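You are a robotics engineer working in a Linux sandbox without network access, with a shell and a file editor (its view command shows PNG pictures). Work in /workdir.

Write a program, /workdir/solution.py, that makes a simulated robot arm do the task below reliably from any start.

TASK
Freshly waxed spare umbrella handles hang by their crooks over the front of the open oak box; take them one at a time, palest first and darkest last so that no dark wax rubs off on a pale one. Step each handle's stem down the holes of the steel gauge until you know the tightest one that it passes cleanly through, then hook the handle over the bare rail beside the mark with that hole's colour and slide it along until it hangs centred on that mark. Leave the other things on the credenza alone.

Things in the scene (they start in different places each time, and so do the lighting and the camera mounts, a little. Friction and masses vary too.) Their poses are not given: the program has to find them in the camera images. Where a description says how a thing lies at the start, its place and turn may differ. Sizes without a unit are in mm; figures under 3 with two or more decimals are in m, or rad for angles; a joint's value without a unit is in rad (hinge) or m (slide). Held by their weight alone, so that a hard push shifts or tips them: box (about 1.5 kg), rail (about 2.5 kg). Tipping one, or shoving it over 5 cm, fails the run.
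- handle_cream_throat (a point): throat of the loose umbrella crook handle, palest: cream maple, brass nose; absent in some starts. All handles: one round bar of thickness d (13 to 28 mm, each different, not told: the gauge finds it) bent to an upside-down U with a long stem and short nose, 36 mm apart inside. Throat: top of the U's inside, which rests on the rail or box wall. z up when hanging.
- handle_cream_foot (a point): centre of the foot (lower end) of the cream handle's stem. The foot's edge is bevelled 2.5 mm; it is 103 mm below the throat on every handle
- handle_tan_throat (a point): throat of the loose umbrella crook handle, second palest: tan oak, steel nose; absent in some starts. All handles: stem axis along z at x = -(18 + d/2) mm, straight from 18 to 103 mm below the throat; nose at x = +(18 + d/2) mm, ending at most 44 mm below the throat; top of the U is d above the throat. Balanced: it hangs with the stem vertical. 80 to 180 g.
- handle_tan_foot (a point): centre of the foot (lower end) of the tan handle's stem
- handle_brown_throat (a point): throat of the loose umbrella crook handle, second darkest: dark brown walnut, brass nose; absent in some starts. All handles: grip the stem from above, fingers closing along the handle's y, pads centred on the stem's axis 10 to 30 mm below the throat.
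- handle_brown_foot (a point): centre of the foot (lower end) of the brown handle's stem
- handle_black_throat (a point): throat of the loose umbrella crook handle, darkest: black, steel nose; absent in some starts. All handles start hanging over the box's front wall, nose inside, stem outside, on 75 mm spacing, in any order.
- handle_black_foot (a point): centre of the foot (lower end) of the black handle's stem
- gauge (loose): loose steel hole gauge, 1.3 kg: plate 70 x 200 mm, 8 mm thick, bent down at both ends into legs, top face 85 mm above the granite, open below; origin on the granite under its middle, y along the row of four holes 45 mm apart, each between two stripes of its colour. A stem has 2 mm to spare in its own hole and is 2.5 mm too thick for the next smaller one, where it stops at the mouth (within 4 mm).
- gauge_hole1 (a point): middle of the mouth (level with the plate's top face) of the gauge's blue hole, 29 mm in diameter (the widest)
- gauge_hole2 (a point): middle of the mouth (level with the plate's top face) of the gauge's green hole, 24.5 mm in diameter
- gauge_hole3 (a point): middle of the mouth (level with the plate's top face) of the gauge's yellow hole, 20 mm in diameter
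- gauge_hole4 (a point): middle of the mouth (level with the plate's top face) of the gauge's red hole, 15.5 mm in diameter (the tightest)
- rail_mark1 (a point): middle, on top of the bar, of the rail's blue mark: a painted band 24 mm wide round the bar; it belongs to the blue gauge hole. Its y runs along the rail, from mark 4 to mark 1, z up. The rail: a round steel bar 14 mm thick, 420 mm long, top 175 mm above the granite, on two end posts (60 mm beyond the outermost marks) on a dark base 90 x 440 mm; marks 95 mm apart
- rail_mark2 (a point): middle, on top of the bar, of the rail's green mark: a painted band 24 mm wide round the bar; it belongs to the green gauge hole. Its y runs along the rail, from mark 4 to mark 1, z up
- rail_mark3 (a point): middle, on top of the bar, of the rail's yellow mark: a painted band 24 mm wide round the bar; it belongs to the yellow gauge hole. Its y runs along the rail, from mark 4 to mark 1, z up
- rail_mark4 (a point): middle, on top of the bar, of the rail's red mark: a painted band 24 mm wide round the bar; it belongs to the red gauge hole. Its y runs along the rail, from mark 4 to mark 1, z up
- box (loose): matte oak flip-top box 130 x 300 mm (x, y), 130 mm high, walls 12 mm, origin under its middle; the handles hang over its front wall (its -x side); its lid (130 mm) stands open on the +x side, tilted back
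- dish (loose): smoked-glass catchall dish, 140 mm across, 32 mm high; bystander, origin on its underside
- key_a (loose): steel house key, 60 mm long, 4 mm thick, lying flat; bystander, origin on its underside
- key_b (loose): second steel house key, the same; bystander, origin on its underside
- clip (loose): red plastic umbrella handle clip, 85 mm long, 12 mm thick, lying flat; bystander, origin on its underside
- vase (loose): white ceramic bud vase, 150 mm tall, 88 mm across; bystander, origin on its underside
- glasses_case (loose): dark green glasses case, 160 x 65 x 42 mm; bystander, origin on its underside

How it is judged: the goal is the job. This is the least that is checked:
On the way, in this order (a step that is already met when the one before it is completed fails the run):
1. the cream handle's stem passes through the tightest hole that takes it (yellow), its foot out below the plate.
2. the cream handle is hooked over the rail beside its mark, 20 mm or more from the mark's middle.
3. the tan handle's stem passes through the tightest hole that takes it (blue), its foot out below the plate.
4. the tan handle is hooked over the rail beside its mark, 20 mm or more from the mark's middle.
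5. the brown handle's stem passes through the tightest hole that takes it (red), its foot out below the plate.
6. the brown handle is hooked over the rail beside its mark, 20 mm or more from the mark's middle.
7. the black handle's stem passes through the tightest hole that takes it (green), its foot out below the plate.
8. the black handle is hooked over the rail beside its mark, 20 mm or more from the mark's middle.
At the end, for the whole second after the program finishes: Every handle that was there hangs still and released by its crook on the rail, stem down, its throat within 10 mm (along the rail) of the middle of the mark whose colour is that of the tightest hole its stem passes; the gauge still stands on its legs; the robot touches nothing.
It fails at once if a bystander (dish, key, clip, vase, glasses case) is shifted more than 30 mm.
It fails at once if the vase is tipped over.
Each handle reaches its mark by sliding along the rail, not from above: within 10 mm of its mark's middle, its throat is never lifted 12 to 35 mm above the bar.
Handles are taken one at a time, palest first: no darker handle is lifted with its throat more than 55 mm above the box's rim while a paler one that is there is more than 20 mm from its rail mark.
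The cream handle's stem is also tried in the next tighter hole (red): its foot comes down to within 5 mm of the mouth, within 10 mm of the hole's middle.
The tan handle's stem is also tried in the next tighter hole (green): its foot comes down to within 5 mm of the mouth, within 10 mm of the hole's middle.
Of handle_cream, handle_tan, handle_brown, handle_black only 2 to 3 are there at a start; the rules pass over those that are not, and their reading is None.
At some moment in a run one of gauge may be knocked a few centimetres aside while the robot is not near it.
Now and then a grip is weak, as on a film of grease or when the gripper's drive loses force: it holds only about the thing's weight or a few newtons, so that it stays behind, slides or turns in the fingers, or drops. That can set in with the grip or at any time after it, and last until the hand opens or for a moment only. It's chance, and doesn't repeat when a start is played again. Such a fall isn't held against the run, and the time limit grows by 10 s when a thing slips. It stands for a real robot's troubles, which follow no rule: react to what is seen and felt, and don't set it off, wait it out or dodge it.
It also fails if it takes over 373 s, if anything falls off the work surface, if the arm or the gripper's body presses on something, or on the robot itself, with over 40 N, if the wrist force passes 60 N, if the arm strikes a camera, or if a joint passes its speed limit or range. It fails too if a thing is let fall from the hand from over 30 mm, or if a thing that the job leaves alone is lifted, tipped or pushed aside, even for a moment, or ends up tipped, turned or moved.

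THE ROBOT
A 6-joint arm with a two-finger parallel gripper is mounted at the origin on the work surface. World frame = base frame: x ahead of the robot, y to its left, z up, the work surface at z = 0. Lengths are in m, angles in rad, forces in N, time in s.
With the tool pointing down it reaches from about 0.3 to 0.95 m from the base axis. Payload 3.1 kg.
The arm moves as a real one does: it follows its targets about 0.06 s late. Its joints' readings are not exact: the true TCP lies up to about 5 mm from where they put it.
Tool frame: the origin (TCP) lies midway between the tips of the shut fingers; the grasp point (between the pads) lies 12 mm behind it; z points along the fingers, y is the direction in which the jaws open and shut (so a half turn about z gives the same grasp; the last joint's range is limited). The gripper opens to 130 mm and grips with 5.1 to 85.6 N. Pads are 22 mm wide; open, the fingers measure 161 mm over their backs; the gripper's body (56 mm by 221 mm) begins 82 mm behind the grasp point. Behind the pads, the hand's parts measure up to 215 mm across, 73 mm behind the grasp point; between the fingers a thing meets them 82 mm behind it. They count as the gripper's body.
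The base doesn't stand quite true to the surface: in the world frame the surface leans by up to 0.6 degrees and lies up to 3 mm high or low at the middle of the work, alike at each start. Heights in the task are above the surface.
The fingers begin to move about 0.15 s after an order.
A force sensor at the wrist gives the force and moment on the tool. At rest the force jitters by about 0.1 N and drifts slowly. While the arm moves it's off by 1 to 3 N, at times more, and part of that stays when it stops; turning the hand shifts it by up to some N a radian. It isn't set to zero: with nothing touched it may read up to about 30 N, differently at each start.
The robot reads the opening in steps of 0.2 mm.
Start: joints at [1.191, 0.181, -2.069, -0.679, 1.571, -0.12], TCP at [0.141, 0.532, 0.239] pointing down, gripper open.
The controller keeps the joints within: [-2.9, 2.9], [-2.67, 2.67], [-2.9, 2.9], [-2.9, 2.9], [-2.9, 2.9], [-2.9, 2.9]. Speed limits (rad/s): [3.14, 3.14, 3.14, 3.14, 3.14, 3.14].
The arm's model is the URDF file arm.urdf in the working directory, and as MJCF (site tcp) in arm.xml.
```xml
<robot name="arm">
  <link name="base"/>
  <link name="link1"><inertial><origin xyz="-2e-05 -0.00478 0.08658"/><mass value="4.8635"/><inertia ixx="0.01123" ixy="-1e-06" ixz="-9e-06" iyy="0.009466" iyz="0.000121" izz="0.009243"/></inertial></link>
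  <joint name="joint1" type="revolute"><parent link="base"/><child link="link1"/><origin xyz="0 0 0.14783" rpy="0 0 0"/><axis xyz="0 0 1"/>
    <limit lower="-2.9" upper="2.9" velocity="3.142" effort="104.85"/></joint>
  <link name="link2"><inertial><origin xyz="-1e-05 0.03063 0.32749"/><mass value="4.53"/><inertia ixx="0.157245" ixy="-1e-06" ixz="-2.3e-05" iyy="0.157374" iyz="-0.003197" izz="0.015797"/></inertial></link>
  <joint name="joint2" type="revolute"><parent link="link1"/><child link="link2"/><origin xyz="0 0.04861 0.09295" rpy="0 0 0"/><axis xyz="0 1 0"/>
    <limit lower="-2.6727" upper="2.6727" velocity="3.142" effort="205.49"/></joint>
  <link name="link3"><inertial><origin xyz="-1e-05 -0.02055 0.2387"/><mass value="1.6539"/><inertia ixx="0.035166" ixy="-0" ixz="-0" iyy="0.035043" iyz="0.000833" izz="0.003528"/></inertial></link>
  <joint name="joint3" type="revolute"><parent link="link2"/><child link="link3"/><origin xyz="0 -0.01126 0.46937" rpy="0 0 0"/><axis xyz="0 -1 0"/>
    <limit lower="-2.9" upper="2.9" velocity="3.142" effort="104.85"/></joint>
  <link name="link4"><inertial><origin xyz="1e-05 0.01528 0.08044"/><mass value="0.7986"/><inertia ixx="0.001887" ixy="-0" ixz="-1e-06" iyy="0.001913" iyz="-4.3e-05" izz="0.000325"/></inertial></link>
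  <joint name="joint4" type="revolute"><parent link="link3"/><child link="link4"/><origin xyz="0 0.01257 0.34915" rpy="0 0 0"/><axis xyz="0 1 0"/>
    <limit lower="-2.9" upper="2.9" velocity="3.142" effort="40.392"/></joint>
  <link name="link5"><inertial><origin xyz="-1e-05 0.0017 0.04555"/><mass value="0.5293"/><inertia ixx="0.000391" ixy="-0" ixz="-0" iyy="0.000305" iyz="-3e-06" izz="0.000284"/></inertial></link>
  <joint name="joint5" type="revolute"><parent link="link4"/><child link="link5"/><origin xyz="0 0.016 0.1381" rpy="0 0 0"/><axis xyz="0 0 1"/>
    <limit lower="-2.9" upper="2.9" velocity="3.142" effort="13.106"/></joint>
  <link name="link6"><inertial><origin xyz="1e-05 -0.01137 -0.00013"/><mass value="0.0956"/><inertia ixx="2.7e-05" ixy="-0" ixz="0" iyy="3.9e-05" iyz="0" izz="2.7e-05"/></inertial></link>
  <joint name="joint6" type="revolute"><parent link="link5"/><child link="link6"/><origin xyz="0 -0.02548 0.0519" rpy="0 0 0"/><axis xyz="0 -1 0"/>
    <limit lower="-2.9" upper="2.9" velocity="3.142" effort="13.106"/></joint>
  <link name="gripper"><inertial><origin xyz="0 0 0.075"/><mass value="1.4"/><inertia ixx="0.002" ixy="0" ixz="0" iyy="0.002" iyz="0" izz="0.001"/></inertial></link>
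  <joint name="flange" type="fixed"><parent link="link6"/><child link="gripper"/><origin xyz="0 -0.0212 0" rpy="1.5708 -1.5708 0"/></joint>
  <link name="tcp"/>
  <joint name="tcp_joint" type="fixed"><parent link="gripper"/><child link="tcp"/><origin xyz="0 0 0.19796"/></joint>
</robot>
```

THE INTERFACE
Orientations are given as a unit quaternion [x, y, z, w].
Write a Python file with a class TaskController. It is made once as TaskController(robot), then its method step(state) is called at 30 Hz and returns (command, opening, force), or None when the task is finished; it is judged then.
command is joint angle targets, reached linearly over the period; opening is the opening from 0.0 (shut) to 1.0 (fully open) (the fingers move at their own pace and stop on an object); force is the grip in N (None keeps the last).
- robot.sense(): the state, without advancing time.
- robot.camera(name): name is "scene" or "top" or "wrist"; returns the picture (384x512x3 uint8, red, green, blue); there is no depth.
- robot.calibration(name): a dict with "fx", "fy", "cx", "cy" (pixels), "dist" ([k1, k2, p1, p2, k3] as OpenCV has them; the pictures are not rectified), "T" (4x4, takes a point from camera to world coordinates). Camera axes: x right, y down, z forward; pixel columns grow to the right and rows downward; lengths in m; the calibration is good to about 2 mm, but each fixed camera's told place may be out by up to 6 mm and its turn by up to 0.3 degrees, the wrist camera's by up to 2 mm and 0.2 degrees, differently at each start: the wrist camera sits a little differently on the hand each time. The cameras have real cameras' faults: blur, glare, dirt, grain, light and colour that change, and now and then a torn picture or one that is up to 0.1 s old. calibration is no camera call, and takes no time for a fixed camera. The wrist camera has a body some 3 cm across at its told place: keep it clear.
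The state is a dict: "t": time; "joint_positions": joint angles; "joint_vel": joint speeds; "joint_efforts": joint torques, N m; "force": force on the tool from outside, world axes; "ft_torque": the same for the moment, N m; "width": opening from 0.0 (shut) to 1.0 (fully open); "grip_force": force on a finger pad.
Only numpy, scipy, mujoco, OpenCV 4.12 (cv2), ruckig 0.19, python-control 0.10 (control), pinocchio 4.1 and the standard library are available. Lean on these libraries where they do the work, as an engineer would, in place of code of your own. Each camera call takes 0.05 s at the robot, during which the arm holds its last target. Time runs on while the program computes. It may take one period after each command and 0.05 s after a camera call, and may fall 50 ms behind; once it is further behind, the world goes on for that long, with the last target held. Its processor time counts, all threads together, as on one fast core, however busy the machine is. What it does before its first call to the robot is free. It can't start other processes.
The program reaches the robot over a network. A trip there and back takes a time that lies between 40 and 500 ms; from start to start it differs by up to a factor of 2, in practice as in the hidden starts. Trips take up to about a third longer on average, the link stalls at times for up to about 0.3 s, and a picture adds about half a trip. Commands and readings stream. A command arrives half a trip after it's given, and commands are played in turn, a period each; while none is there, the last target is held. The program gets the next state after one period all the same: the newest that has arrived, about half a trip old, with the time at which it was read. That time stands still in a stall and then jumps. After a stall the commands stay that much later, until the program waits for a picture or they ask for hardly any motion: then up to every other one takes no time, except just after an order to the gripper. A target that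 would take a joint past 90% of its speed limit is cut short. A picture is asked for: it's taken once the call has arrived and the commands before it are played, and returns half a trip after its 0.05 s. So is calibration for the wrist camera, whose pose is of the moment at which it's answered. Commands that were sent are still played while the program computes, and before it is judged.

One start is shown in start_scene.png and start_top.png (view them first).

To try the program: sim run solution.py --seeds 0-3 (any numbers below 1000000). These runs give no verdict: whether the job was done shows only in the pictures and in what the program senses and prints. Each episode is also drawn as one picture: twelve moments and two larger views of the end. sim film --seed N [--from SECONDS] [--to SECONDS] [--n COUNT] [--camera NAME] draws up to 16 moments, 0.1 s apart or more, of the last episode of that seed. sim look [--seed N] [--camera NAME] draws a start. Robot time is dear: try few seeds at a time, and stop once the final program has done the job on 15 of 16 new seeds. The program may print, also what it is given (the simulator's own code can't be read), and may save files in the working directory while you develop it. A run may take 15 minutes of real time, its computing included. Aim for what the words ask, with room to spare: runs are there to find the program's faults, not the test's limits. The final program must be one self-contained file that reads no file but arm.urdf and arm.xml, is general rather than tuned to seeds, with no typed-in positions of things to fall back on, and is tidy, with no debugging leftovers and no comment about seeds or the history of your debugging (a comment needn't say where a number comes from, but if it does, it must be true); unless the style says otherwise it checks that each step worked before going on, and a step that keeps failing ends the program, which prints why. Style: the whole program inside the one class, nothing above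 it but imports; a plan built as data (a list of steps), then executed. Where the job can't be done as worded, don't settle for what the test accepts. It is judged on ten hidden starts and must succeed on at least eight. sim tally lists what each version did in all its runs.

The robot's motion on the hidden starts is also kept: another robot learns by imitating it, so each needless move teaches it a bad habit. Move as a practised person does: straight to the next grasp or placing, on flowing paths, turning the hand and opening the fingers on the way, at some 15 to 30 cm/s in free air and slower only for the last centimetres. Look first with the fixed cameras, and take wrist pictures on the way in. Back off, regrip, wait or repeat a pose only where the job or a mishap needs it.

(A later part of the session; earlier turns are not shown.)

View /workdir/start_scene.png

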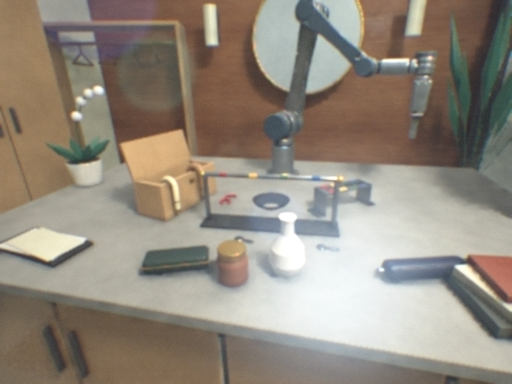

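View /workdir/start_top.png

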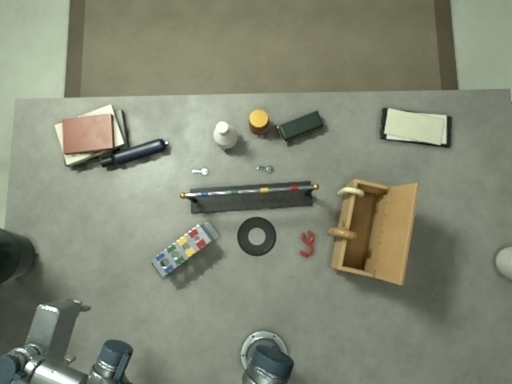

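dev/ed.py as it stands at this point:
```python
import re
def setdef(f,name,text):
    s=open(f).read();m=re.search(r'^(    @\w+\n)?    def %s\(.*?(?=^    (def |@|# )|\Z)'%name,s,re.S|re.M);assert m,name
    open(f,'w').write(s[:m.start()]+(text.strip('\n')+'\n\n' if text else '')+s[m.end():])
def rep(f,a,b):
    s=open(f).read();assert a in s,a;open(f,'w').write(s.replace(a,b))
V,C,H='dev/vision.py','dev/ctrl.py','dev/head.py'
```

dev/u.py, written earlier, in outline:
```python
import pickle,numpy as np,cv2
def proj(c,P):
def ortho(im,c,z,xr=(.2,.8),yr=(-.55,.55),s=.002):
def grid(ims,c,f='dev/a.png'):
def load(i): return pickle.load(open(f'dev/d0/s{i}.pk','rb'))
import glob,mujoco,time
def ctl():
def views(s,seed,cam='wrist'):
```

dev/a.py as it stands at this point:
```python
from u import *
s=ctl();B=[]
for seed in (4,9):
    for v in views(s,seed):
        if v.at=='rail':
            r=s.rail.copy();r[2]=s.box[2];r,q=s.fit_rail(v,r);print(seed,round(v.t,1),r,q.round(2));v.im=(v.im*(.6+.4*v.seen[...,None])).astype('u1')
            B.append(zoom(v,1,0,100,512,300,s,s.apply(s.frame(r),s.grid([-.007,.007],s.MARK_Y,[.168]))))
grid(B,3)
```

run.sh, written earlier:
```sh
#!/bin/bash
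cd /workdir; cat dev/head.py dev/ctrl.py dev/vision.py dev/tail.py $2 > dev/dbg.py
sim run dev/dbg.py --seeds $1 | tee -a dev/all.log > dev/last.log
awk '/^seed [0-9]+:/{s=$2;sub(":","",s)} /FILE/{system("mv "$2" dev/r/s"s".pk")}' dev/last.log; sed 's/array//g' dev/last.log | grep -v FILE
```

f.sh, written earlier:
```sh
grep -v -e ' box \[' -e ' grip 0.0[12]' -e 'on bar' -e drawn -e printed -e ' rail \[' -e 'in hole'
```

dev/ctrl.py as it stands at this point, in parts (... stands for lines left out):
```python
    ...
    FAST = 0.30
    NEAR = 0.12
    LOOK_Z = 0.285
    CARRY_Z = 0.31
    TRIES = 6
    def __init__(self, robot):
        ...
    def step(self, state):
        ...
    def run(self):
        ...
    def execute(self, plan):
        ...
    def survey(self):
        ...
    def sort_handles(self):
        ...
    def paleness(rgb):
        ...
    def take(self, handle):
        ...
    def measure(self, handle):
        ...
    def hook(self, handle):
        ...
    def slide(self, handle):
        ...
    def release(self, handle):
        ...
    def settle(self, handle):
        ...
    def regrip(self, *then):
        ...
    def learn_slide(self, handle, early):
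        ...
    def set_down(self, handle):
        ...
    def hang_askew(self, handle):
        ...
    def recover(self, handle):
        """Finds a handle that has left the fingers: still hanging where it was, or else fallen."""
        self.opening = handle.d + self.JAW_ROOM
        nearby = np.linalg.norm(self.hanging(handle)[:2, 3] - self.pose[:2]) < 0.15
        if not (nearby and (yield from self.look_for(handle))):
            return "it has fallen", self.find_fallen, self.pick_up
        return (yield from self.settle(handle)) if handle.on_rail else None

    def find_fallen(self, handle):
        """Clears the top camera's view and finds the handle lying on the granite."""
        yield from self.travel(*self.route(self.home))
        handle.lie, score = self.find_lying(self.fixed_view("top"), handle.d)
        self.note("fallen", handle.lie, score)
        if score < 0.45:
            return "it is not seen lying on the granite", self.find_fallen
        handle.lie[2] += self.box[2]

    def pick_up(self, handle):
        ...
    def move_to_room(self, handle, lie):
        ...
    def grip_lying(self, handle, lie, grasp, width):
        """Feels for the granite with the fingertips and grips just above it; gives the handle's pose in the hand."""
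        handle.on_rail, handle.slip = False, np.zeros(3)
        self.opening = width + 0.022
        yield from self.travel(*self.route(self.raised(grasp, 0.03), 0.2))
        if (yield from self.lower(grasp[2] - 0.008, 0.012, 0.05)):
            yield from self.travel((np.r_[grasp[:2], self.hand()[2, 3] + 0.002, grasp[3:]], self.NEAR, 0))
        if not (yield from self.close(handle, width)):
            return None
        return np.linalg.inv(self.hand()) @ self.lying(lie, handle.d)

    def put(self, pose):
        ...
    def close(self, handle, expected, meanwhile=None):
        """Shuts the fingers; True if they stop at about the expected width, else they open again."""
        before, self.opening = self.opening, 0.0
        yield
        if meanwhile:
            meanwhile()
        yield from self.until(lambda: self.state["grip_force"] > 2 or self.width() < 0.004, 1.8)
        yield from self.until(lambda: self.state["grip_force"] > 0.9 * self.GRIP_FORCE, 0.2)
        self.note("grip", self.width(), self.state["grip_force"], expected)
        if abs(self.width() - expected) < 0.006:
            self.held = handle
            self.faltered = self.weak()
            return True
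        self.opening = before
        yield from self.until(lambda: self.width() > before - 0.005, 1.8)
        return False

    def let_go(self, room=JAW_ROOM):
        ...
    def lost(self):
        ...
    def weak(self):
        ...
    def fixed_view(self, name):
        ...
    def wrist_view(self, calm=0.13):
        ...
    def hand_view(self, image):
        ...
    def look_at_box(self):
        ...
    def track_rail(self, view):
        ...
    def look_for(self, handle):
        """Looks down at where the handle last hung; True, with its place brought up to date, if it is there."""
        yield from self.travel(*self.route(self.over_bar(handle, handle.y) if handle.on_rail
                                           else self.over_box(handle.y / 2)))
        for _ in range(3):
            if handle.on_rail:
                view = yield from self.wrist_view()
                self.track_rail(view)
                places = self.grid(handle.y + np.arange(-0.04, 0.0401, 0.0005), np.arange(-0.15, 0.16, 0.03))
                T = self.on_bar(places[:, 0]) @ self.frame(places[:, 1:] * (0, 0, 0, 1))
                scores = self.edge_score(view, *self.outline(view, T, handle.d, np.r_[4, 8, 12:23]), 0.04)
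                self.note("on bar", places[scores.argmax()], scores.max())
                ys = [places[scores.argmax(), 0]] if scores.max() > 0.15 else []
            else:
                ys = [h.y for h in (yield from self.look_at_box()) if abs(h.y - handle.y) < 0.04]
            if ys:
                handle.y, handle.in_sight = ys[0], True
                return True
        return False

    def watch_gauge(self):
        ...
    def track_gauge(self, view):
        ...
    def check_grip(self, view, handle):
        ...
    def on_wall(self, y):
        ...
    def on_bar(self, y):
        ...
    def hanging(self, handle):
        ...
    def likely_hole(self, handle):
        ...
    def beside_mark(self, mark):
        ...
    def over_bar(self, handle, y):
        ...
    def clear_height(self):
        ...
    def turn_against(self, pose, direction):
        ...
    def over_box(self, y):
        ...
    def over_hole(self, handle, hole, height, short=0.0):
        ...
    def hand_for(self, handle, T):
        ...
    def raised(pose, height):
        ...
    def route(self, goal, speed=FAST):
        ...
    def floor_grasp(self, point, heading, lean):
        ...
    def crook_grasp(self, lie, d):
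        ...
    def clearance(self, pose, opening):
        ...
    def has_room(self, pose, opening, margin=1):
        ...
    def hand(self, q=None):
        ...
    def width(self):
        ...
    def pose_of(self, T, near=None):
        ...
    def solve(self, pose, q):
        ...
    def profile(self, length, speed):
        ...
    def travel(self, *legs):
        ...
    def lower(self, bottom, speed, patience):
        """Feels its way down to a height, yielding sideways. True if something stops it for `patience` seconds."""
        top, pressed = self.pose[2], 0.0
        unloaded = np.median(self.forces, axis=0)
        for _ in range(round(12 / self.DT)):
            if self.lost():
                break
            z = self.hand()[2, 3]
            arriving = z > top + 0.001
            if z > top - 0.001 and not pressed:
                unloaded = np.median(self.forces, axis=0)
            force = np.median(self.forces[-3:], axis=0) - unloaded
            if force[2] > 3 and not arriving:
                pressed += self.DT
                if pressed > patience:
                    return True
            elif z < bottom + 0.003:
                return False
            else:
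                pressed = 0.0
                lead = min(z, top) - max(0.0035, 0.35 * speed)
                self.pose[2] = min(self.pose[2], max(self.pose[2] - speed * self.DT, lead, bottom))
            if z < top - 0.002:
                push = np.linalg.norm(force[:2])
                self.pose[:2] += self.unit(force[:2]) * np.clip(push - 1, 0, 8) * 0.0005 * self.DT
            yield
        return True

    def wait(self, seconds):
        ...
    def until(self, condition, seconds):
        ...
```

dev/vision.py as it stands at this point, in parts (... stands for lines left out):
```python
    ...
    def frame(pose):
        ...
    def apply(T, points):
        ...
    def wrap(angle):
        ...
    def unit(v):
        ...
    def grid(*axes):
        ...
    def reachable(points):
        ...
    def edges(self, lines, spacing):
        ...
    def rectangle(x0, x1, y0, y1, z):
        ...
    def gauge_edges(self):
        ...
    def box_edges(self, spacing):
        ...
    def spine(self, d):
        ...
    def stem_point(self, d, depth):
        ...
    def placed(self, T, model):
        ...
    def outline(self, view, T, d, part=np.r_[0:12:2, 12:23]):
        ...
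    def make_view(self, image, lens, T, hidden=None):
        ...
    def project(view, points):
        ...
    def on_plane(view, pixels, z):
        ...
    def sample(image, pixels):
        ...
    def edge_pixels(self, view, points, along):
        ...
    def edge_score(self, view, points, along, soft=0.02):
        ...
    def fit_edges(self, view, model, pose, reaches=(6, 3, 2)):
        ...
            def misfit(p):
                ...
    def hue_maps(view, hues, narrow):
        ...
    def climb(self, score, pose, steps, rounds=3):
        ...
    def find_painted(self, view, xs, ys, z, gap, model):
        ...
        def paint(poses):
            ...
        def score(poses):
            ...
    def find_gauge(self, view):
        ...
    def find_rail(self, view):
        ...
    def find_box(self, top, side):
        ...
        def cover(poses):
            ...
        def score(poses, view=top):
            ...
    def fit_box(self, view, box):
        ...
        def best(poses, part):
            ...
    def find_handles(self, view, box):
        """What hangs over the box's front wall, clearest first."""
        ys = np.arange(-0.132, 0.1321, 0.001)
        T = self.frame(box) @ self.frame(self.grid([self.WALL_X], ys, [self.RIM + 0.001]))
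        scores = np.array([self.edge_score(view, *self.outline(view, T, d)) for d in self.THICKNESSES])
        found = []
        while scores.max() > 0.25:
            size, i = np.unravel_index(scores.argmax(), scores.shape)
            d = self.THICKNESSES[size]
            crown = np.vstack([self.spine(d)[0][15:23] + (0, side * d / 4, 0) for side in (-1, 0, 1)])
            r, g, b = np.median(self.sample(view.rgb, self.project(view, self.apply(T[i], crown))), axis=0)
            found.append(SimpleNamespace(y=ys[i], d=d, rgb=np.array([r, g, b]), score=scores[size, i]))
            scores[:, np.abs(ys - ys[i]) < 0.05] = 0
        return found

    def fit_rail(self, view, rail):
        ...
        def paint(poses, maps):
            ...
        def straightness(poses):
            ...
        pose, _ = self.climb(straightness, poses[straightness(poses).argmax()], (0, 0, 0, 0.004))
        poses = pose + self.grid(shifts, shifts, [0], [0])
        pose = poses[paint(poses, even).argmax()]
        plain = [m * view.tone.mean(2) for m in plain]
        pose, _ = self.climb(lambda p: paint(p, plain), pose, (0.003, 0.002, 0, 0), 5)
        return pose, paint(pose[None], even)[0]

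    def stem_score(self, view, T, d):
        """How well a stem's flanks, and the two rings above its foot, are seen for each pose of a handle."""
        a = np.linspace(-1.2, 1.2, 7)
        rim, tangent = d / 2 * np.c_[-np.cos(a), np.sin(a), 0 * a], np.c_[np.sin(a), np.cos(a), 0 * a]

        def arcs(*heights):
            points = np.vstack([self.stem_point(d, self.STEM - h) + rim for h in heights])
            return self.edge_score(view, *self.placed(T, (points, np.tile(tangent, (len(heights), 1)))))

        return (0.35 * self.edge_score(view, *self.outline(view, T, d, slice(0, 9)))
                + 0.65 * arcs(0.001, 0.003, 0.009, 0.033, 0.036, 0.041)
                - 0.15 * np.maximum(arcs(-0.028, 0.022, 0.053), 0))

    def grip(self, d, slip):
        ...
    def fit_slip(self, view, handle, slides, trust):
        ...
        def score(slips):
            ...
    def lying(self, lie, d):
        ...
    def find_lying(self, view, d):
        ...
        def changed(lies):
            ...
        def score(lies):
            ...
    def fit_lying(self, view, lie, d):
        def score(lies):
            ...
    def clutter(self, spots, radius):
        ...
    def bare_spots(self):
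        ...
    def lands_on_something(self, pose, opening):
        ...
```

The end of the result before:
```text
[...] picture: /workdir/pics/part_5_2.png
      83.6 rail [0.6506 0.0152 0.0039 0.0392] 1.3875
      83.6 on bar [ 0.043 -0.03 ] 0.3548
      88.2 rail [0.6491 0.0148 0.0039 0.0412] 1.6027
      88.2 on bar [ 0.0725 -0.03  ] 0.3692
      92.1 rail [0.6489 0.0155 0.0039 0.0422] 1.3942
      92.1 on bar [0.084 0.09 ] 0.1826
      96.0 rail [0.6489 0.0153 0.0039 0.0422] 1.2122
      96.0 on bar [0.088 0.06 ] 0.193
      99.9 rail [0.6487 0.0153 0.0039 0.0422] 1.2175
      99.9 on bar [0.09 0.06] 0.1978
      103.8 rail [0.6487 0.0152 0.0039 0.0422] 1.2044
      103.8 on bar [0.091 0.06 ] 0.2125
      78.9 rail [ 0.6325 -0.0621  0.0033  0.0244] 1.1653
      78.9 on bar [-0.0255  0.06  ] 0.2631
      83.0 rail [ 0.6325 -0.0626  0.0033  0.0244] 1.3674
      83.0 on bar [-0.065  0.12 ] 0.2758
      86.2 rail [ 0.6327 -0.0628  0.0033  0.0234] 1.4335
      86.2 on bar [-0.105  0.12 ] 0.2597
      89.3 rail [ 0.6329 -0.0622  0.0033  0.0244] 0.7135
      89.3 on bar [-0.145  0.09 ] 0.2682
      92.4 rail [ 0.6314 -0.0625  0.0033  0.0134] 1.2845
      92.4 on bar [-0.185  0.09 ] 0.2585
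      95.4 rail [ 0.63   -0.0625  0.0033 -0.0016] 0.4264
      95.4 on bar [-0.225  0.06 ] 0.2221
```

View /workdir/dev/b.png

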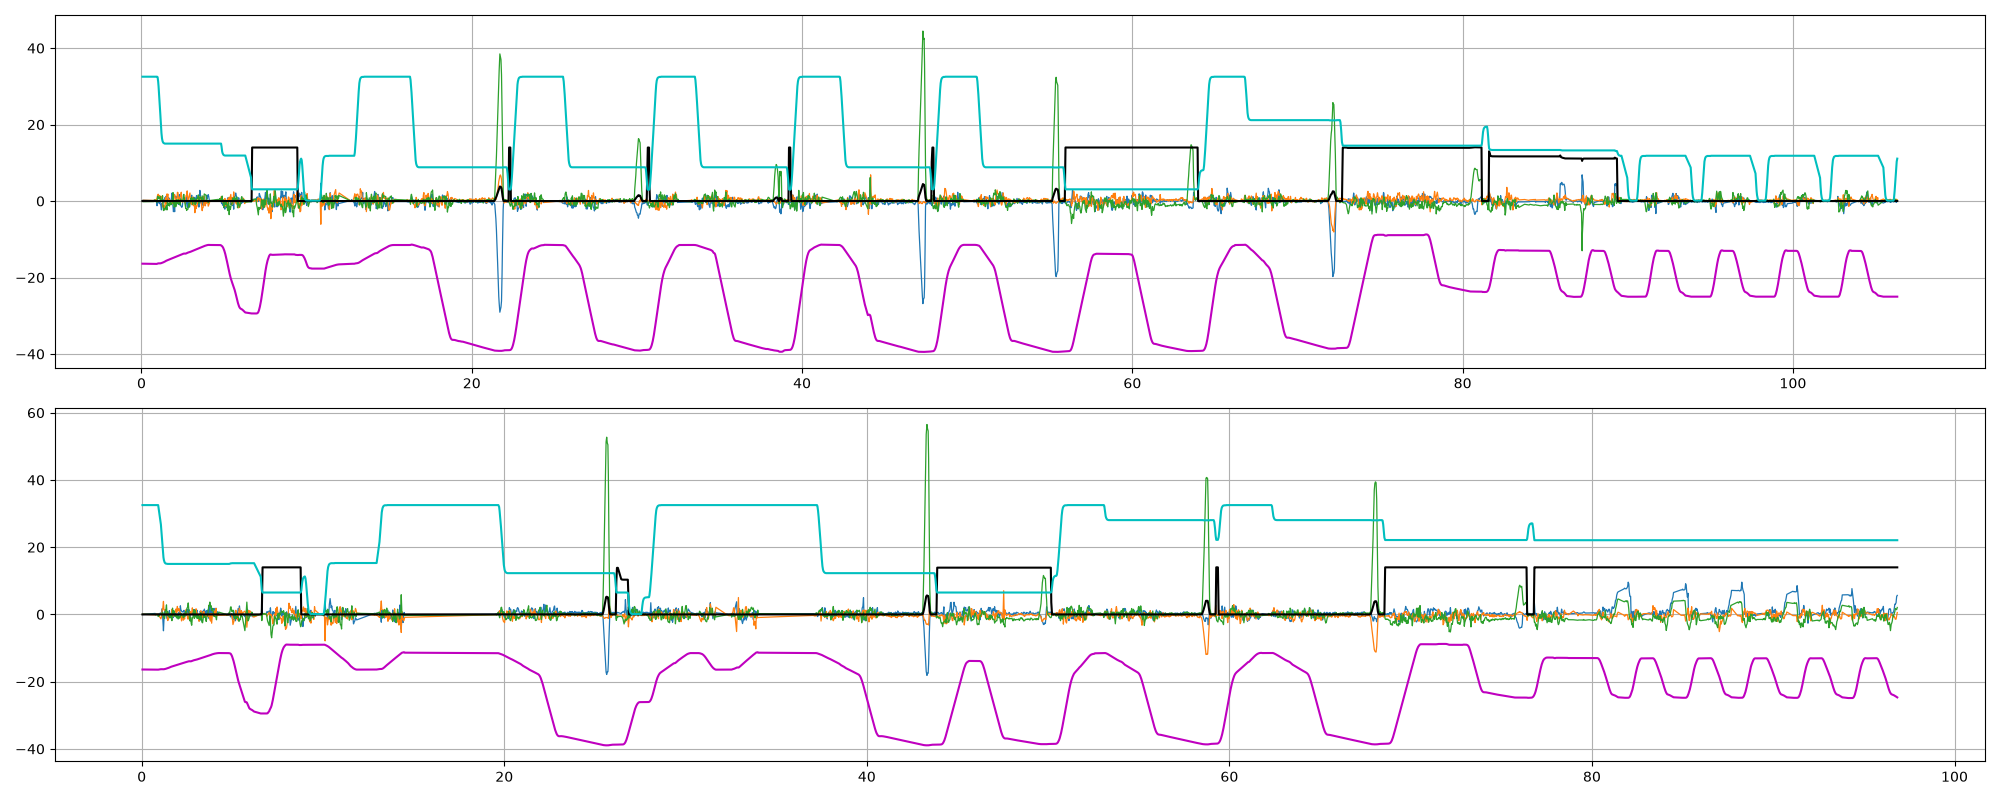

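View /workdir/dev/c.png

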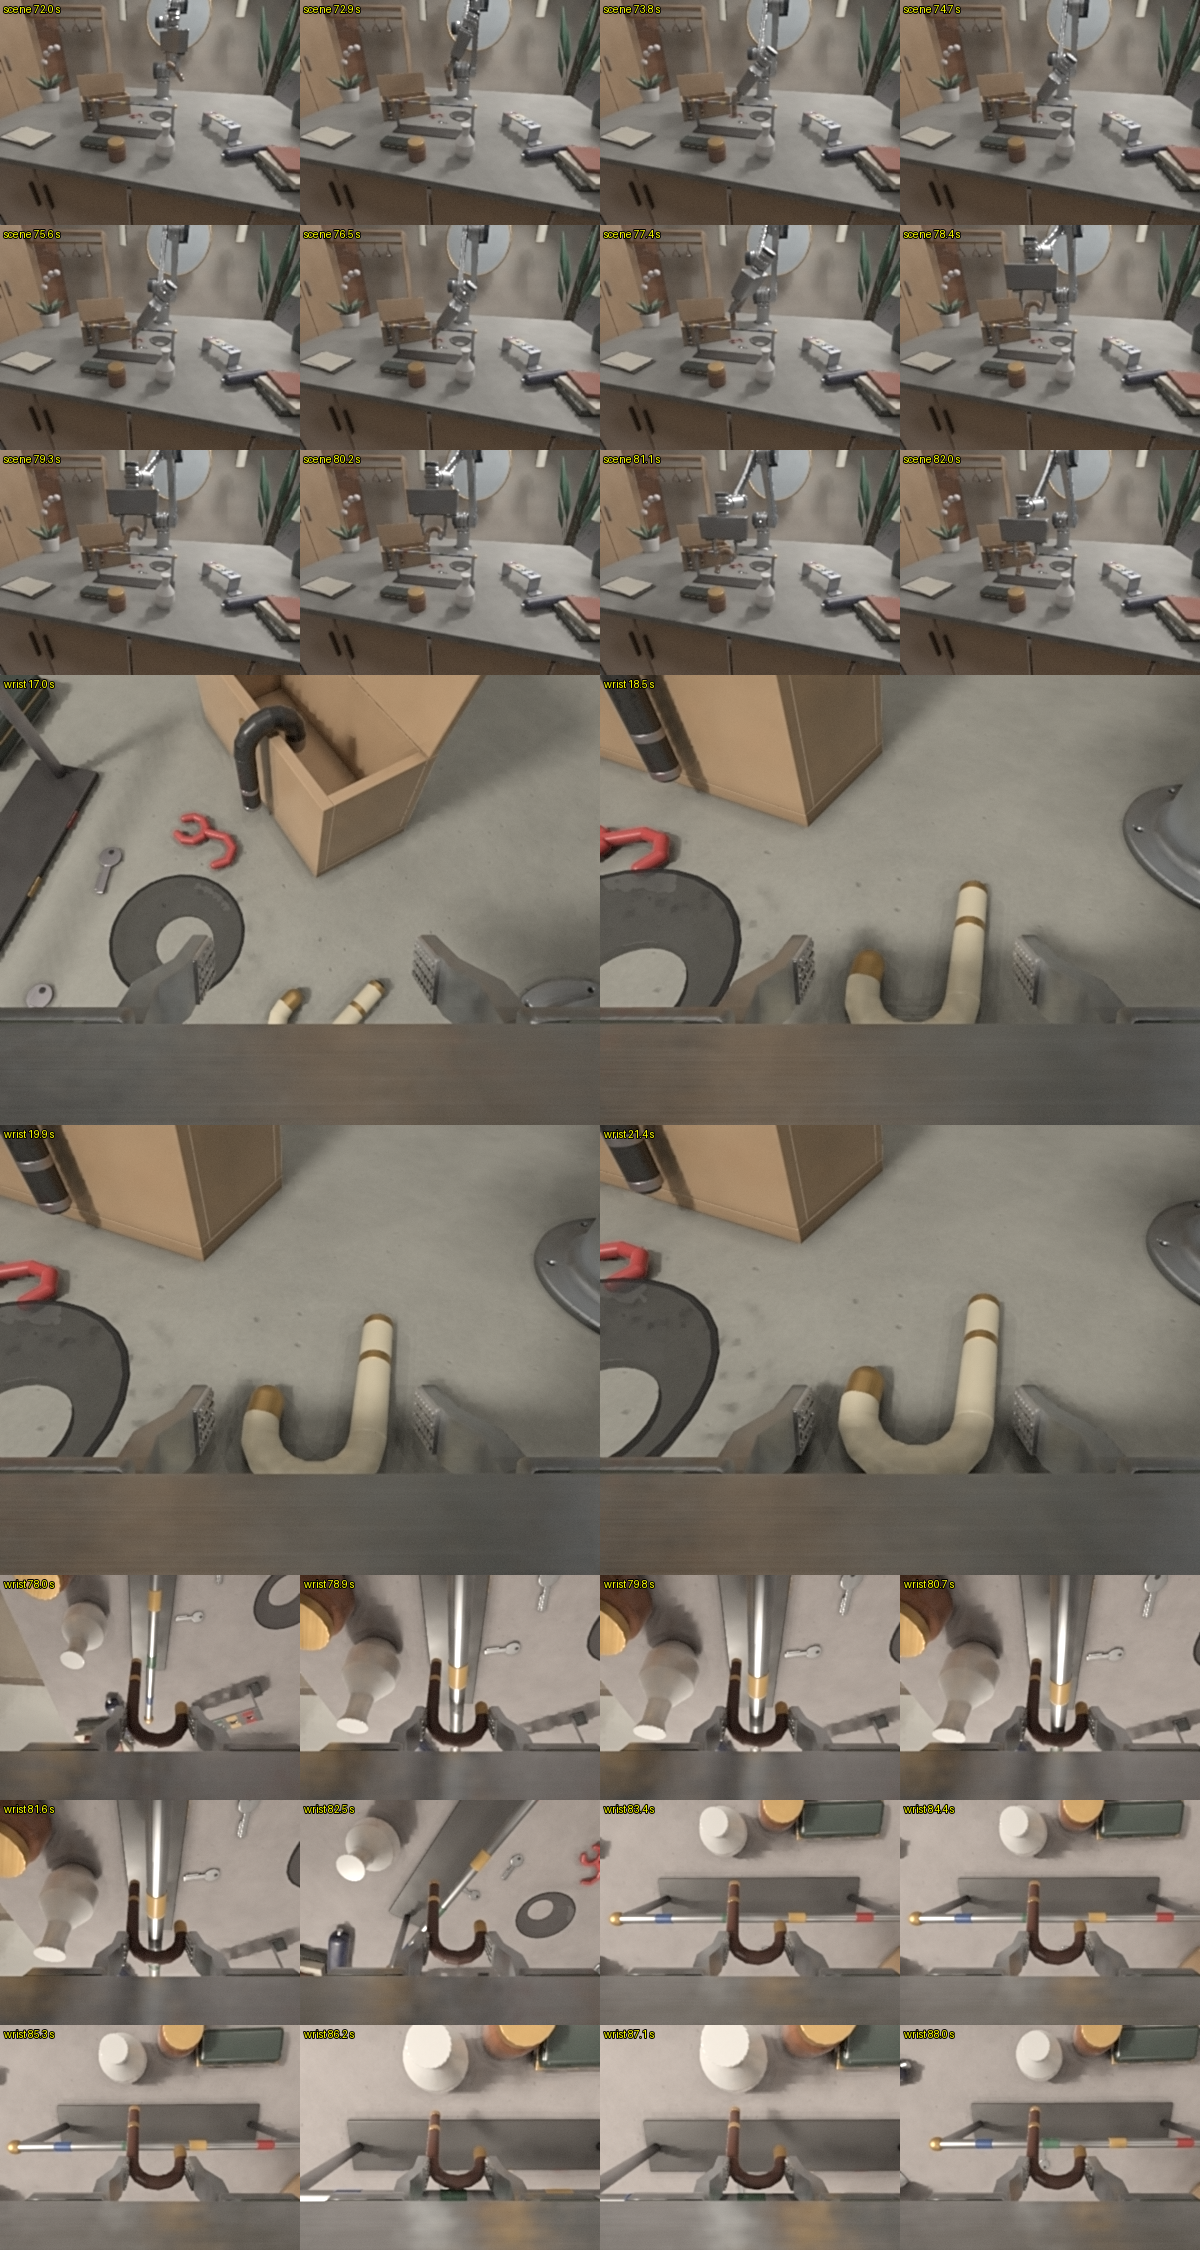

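```bash
cd /workdir; tail -n +400 dev/all.log | grep -B1 ' hung ' | grep 'on bar' | awk '{print $NF}' | sort -n | head -4; cat > dev/e.py <<'E'
from ed import *
rep(C,'''or else fallen."""
        self.opening = handle.d + self.JAW_ROOM''','''or else fallen."""
        self.opening = max(self.opening, handle.d + self.JAW_ROOM)''')
rep(C,'''        yield from self.until(lambda: self.state["grip_force"] > 2 or self.width() < 0.004, 1.8)
''','''        yield from self.until(lambda: self.width() < before - 0.008, 1.8)
        yield from self.until(lambda: self.state["grip_force"] > 2 and self.width() < expected + 0.006, 1.0)
''')
rep(C,"max(0.0035, 0.35 * speed)","min(0.005, 0.45 * speed)")
rep(C,'''        if (yield from self.lower(grasp[2] - 0.008, 0.012, 0.05)):
            yield from self.travel((np.r_[grasp[:2], self.hand()[2, 3] + 0.002, grasp[3:]], self.NEAR, 0))
''','''        for bottom, speed in ((0.008, 0.008), (-0.008, 0.003)):
            if (yield from self.lower(grasp[2] + bottom, speed, 0.0)):
                yield from self.travel((np.r_[grasp[:2], self.hand()[2, 3] + 0.0015, grasp[3:]], self.NEAR, 0))
                break
''')
rep(C,"scores.max() > 0.15","scores.max() > 0.25")
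rep(C,"        handle.on_rail, handle.slip = False, np.zeros(3)\n","")
rep(C,"        yield from self.travel(*self.route(self.home))\n","        handle.on_rail, handle.slip = False, np.zeros(3)\n        yield from self.travel(*self.route(self.home))\n")
E
python dev/e.py; time dev/run.sh 2,3,10 dev/drop.py | sh dev/f.sh
```

```text
0.4282
0.4488
0.4593
0.4864
seed 2: ran (78.93 s, 1.9 s of it while the program computed)
  peaks (forces smoothed over 0.04 s; joint_speed as a share of its limit): {'wrist_N': 17.53, 'joint_speed': 0.52}
      0.1 [0.64, 0.86, 0.97]
      4.6 [([ 0.114 ,  0.0135,  0.6722, 56.    , 37.    , 35.    ]), ([-0.036 ,  0.021 ,  0.6519, 29.    , 32.    , 36.    ])]
    10.7 s, measure (handle 1): it has slipped out of the fingers
    10.7 s, recover (handle 1): it has fallen
      12.2 fallen [0.5149 0.0195 0.0066 3.486  0.     1.5708] 0.6912
      15.6 lying [0.5172 0.0349 0.0107 3.696  0.     1.5708] 0.6279
      33.6 put [0.7759 0.6009 0.4571]
    34.2 s, pick_up (handle 1): it had to be moved to make room for the hand
      36.9 lying [0.3849 0.2354 0.0107 0.6069 0.     1.5708] 0.7359
      46.4 grip 0.059 68.0245 0.0626
      46.4 park 0.0145 [ 0.6522  0.0251  0.1599  1.6054 -0.62   -0.0003] 0.0336
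      54.7 put [0.6587 0.1238 2.878 ]
      58.8 still 1.0583 [[ 0  0  0  0]
     [ 0 -1 -1 -1]]
      60.4 gauge moved [ 0.3976  0.3704 -0.      5.3807] 0.853
      64.3 held [ 0.   -0.06  0.  ] 0.6588
      64.3 slip [-0.0045 -0.06    0.    ] 0.6233
      64.3 gauge [0.3923 0.3719 0.0077 5.3789] 0.9423
      67.9 hole 3 False [  0.3142  -0.057  -21.3038]
    handle 1: the tightest hole it passes is red
      71.4 held [-0.0045 -0.057   0.    ] 0.6562
      74.4 seat True [ 0.646  -0.1657  5.2293]
      77.5 hung -0.002
    77.5 s, take (handle 2): test over
    Stopped: take (handle 2) cannot be done: test over
seed 3: ran (135.71 s, 4.43 s of it while the program computed)
  peaks (forces smoothed over 0.04 s; joint_speed as a share of its limit): {'wrist_N': 37.4, 'joint_speed': 0.5}
      0.1 [0.67, 0.94, 1.02]
      4.5 [([-0.041 ,  0.021 ,  0.7011, 30.    , 28.    , 29.    ]), ([  0.039 ,   0.018 ,   0.6453, 166.    , 159.    , 142.    ])]
    10.0 s, measure (handle 1): it has slipped out of the fingers
    10.0 s, recover (handle 1): it has fallen
      11.7 fallen [0.3217 0.021  0.009  3.426  0.     1.5708] 0.5964
      15.1 lying [0.3124 0.0138 0.014  3.1635 0.     1.5708] 0.4847
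      31.5 put [0.1262 0.2554 1.7393]
    32.1 s, pick_up (handle 1): it had to be moved to make room for the hand
      34.0 lying [0.1783 0.3751 0.014  4.0232 0.     1.5708] 0.5237
      43.4 grip 0.0711 67.8771 0.072
      43.4 park 0.0145 [ 0.6518  0.0522  0.1578  1.6287 -0.6202 -0.0005] 0.036
      51.2 put [ 0.8241  0.0808 -0.1239]
      57.0 still 2.7417 [[ 0 -2 -1 -1 -2  0 -2 -1  0]
     [ 0 11  9  4 10  6  7  7  6]]
      58.5 gauge moved [ 0.3463  0.3086 -0.      1.0772] 0.9272
      62.1 held [ 0.     -0.288   0.0003] 0.4414
      62.1 slip [-0.005  -0.288   0.0003] 0.4583
    62.1 s, measure (handle 1): it is not held truly
      64.6 held [-0.005  -0.288   0.0028] 0.6376
      79.3 askew -0.288 True [ 2.2892 -0.2406  1.1043]
      82.5 still 1.0083 [[0 1 1 1]
     [0 0 0 0]]
      87.8 held [ 0.    -0.288  0.003] 0.5592
      87.8 slip [ 0.    -0.288  0.003] 0.5592
    87.8 s, measure (handle 1): it is not held truly
      90.4 held [ 0.    -0.288  0.003] 0.7094
      94.9 askew -0.288 True [  0.5195  -0.0317 -12.4483]
      98.1 still 1.0083 [[ 0 -1 -1 -1]
     [ 0  1  0  1]]
      103.3 held [ 0.     -0.288   0.0029] 0.5683
      103.3 slip [ 0.     -0.288   0.0029] 0.5683
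    103.3 s, measure (handle 1): it is not held truly
      105.8 held [ 0.     -0.286   0.0026] 0.6803
      110.1 askew -0.287 True [  0.5558   0.0293 -11.72  ]
      113.3 still 1.0584 [[0 0 0 0]
     [0 0 0 0]]
      118.7 held [ 0.     -0.288   0.0031] 0.5648
      118.7 slip [-0.001  -0.288   0.0031] 0.5603
    118.7 s, measure (handle 1): it is not held truly
      121.4 held [-0.001  -0.284   0.0026] 0.6826
      125.7 askew -0.286 True [  0.5616  -0.0084 -11.4179]
      129.0 still 1.1916 [[ 0 -1 -1 -1]
     [ 0  0  0  0]]
      134.3 held [ 0.     -0.288   0.0031] 0.5654
      134.3 slip [-0.001  -0.288   0.0031] 0.5609
    134.3 s, measure (handle 1): it is not held truly
    Stopped: measure (handle 1) cannot be done: it is not held truly
seed 10: ran (75.06 s, 3.09 s of it while the program computed)
  peaks (forces smoothed over 0.04 s; joint_speed as a share of its limit): {'wrist_N': 15.46, 'joint_speed': 0.66}
      0.1 [0.64, 0.73, 0.99]
      4.7 [([ -0.033 ,   0.027 ,   0.6027, 161.    , 129.    ,  96.    ]), ([ 0.118 ,  0.018 ,  0.5869, 38.    , 35.    , 33.    ]), ([ 0.039 ,  0.0135,  0.3738, 86.    , 54.    , 44.    ])]
    10.1 s, measure (handle 1): it has slipped out of the fingers
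    10.1 s, recover (handle 1): it has fallen
      12.2 fallen [ 0.1184  0.241   0.0135  3.7699  0.     -1.5708] 0.7534
      14.6 lying [ 0.1128  0.232   0.0169  3.8224  0.     -1.5708] 0.6342
      31.6 put [ 0.6215 -0.1102  0.243 ]
    32.2 s, pick_up (handle 1): it had to be moved to make room for the hand
      34.8 lying [ 0.3239  0.2111  0.0169  3.8599  0.     -1.5708] 0.6393
      44.3 grip 0.0887 69.9693 0.0901
      44.3 park 0.0145 [ 0.6347 -0.0503  0.1494  4.7235 -0.6196  0.0003] 0.0293
      50.9 put [ 0.5335 -0.2942  0.0897]
      55.1 still 1.1917 [[ 0 -6 -4 -5 -5]
     [ 0  0  0  0  0]]
      60.4 held [ 0.     -0.01   -0.0015] 0.6644
      60.4 gauge [0.5319 0.3867 0.0068 5.2998] 0.8269
      63.1 hole 0 False [ -0.0752   0.1114 -16.2193]
      65.6 hole 1 True [ 0.4901 -0.1735 -3.5436]
    handle 1: the tightest hole it passes is blue
      68.2 held [ 0.     -0.003  -0.0015] 0.7139
      70.8 seat True [0.4664 0.1239 0.2685]
      73.7 hung -0.0005
    73.7 s, take (handle 2): test over
    Stopped: take (handle 2) cannot be done: test over
3 run

real	8m49.570s
user	0m0.130s
sys	0m0.039s
```

```bash
cd /workdir; cat > dev/e.py <<'E'
from ed import *
rep(V,"    def stem_score(",'''    def fit_on_bar(self, view, handle):
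        """Place and tilt of a handle that hangs on the bar near where it was left, and their score."""
        def score(places):
            T = self.on_bar(places[:, 0], places[:, 1]) @ self.frame(places[:, 2:] @ [(1, 0, 0, 0), (0, 0, 0, 1)])
            crook = self.edge_score(view, *self.outline(view, T, handle.d, slice(12, None)), 0.04)
            return (crook + self.stem_score(view, T, handle.d)) / 2

        places = self.grid(handle.y + np.arange(-0.04, 0.0401, 0.0015), np.arange(-0.6, 0.61, 0.04), [0], [0])
        place, best = self.climb(score, places[score(places).argmax()], (0.001, 0.02, 0.0015, 0.06), 2)
        return place[0], place[1], best

    def stem_score(''')
setdef(C,'on_bar','''
    def on_bar(self, y, tilt=0.0):
        """A handle hanging at y on the bar, its nose towards the robot."""
        along = self.frame(np.multiply.outer(y, (0, 1, 0)) + (0, 0, self.BAR_TOP))
        lean = self.frame(np.multiply.outer(tilt, (0.02, 0, 0, 0, 1)))
        return self.frame(self.rail) @ along @ self.turn_against(self.rail, self.rail[:2]) @ lean
''')
E
python dev/e.py; cat > dev/a.py <<'E'
from u import *
import sys,types
s=ctl();B=[]
for seed in sys.argv[1:]:
    last=-9
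    for v in views(s,seed):
        if v.at=='rail' and not v.h and v.t-last>1.5 and any(h.on_rail for h in s.handles):
            h=[h for h in s.handles if h.on_rail][-1];t=time.process_time();y,tl,sc=s.fit_on_bar(v,h);print(seed,np.r_[v.t,(y-h.y)*1e3,tl,sc,time.process_time()-t])
            B.append(cv2.putText(zoom(v,3,215,135,315,265,s,s.outline(v,s.on_bar(y,tl),h.d,slice(None))[0]),f'{seed} {v.t:.1f} {tl:.2f}',(3,15),0,.55,(0,255,0),2))
        last=v.t
grid(B[:24],6)
E
OMP_NUM_THREADS=1 python dev/a.py 3 2 10 9 12 13 14 15 16 17 18 19; sim film --seed 3 --from 50.6 --to 52.1 --n 8 --camera wrist;cp $(ls -t pics/*|head -1) dev/c.png
```

View /workdir/dev/a.png

View /workdir/dev/c.png

```text
3 [54.2333 -4.     -0.08    0.4589  0.1301]
3 [81.475   3.5    -0.12    0.674   0.2423]
3 [97.1     4.     -0.11    0.6694  0.1834]
3 [112.2083   3.      -0.09     0.6686   0.2079]
3 [127.8167   3.5     -0.11     0.6673   0.1756]
2 [57.75   -1.5    -0.55    0.4344  0.2475]
2 [77.5333 -1.     -0.56    0.4681  0.1142]
10 [53.9583  2.5     0.04    0.4683  0.1306]
10 [73.7167 -1.      0.04    0.4577  0.122 ]
9 [21.575  32.     -0.07    0.3263  0.1253]
9 [40.1417 -2.     -0.59    0.4531  0.1219]
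9 [59.8917  1.      0.1     0.5217  0.1173]
12 [32.5833  1.     -0.08    0.5318  0.1277]
12 [53.0417  0.5     0.08    0.4737  0.1202]
12 [81.0833 -1.5    -0.21    0.4388  0.1196]
13 [22.55    1.     -0.09    0.6355  0.1227]
13 [43.025   0.5    -0.08    0.6545  0.1189]
13 [63.2833  0.     -0.13    0.6137  0.1313]
13 [86.8     0.     -0.13    0.6287  0.1234]
14 [24.875   1.5    -0.08    0.6395  0.2201]
14 [45.9667  2.      0.11    0.4696  0.2235]
14 [67.3     1.5    -0.12    0.4698  0.1597]
15 [24.7    -1.5    -0.1     0.5295  0.1199]
15 [48.725   0.5    -0.05    0.5082  0.1184]
15 [79.1167 -6.      0.03    0.4974  0.1425]
16 [25.4    -0.5    -0.09    0.6821  0.1166]
16 [47.6833  1.     -0.12    0.5639  0.13  ]
17 [24.9417  2.     -0.12    0.5518  0.1224]
17 [45.925   0.      0.05    0.5524  0.1283]
18 [32.375  -0.5    -0.13    0.5268  0.1276]
18 [53.5583  4.     -0.11    0.5364  0.1548]
18 [76.8417 -5.     -0.59    0.4211  0.1156]
19 [24.5     1.     -0.13    0.6467  0.1295]
19 [44.9833  1.5    -0.06    0.5855  0.1245]
19 [66.4833  0.      0.01    0.4886  0.117 ]
picture: /workdir/pics/part_6_3.png
```

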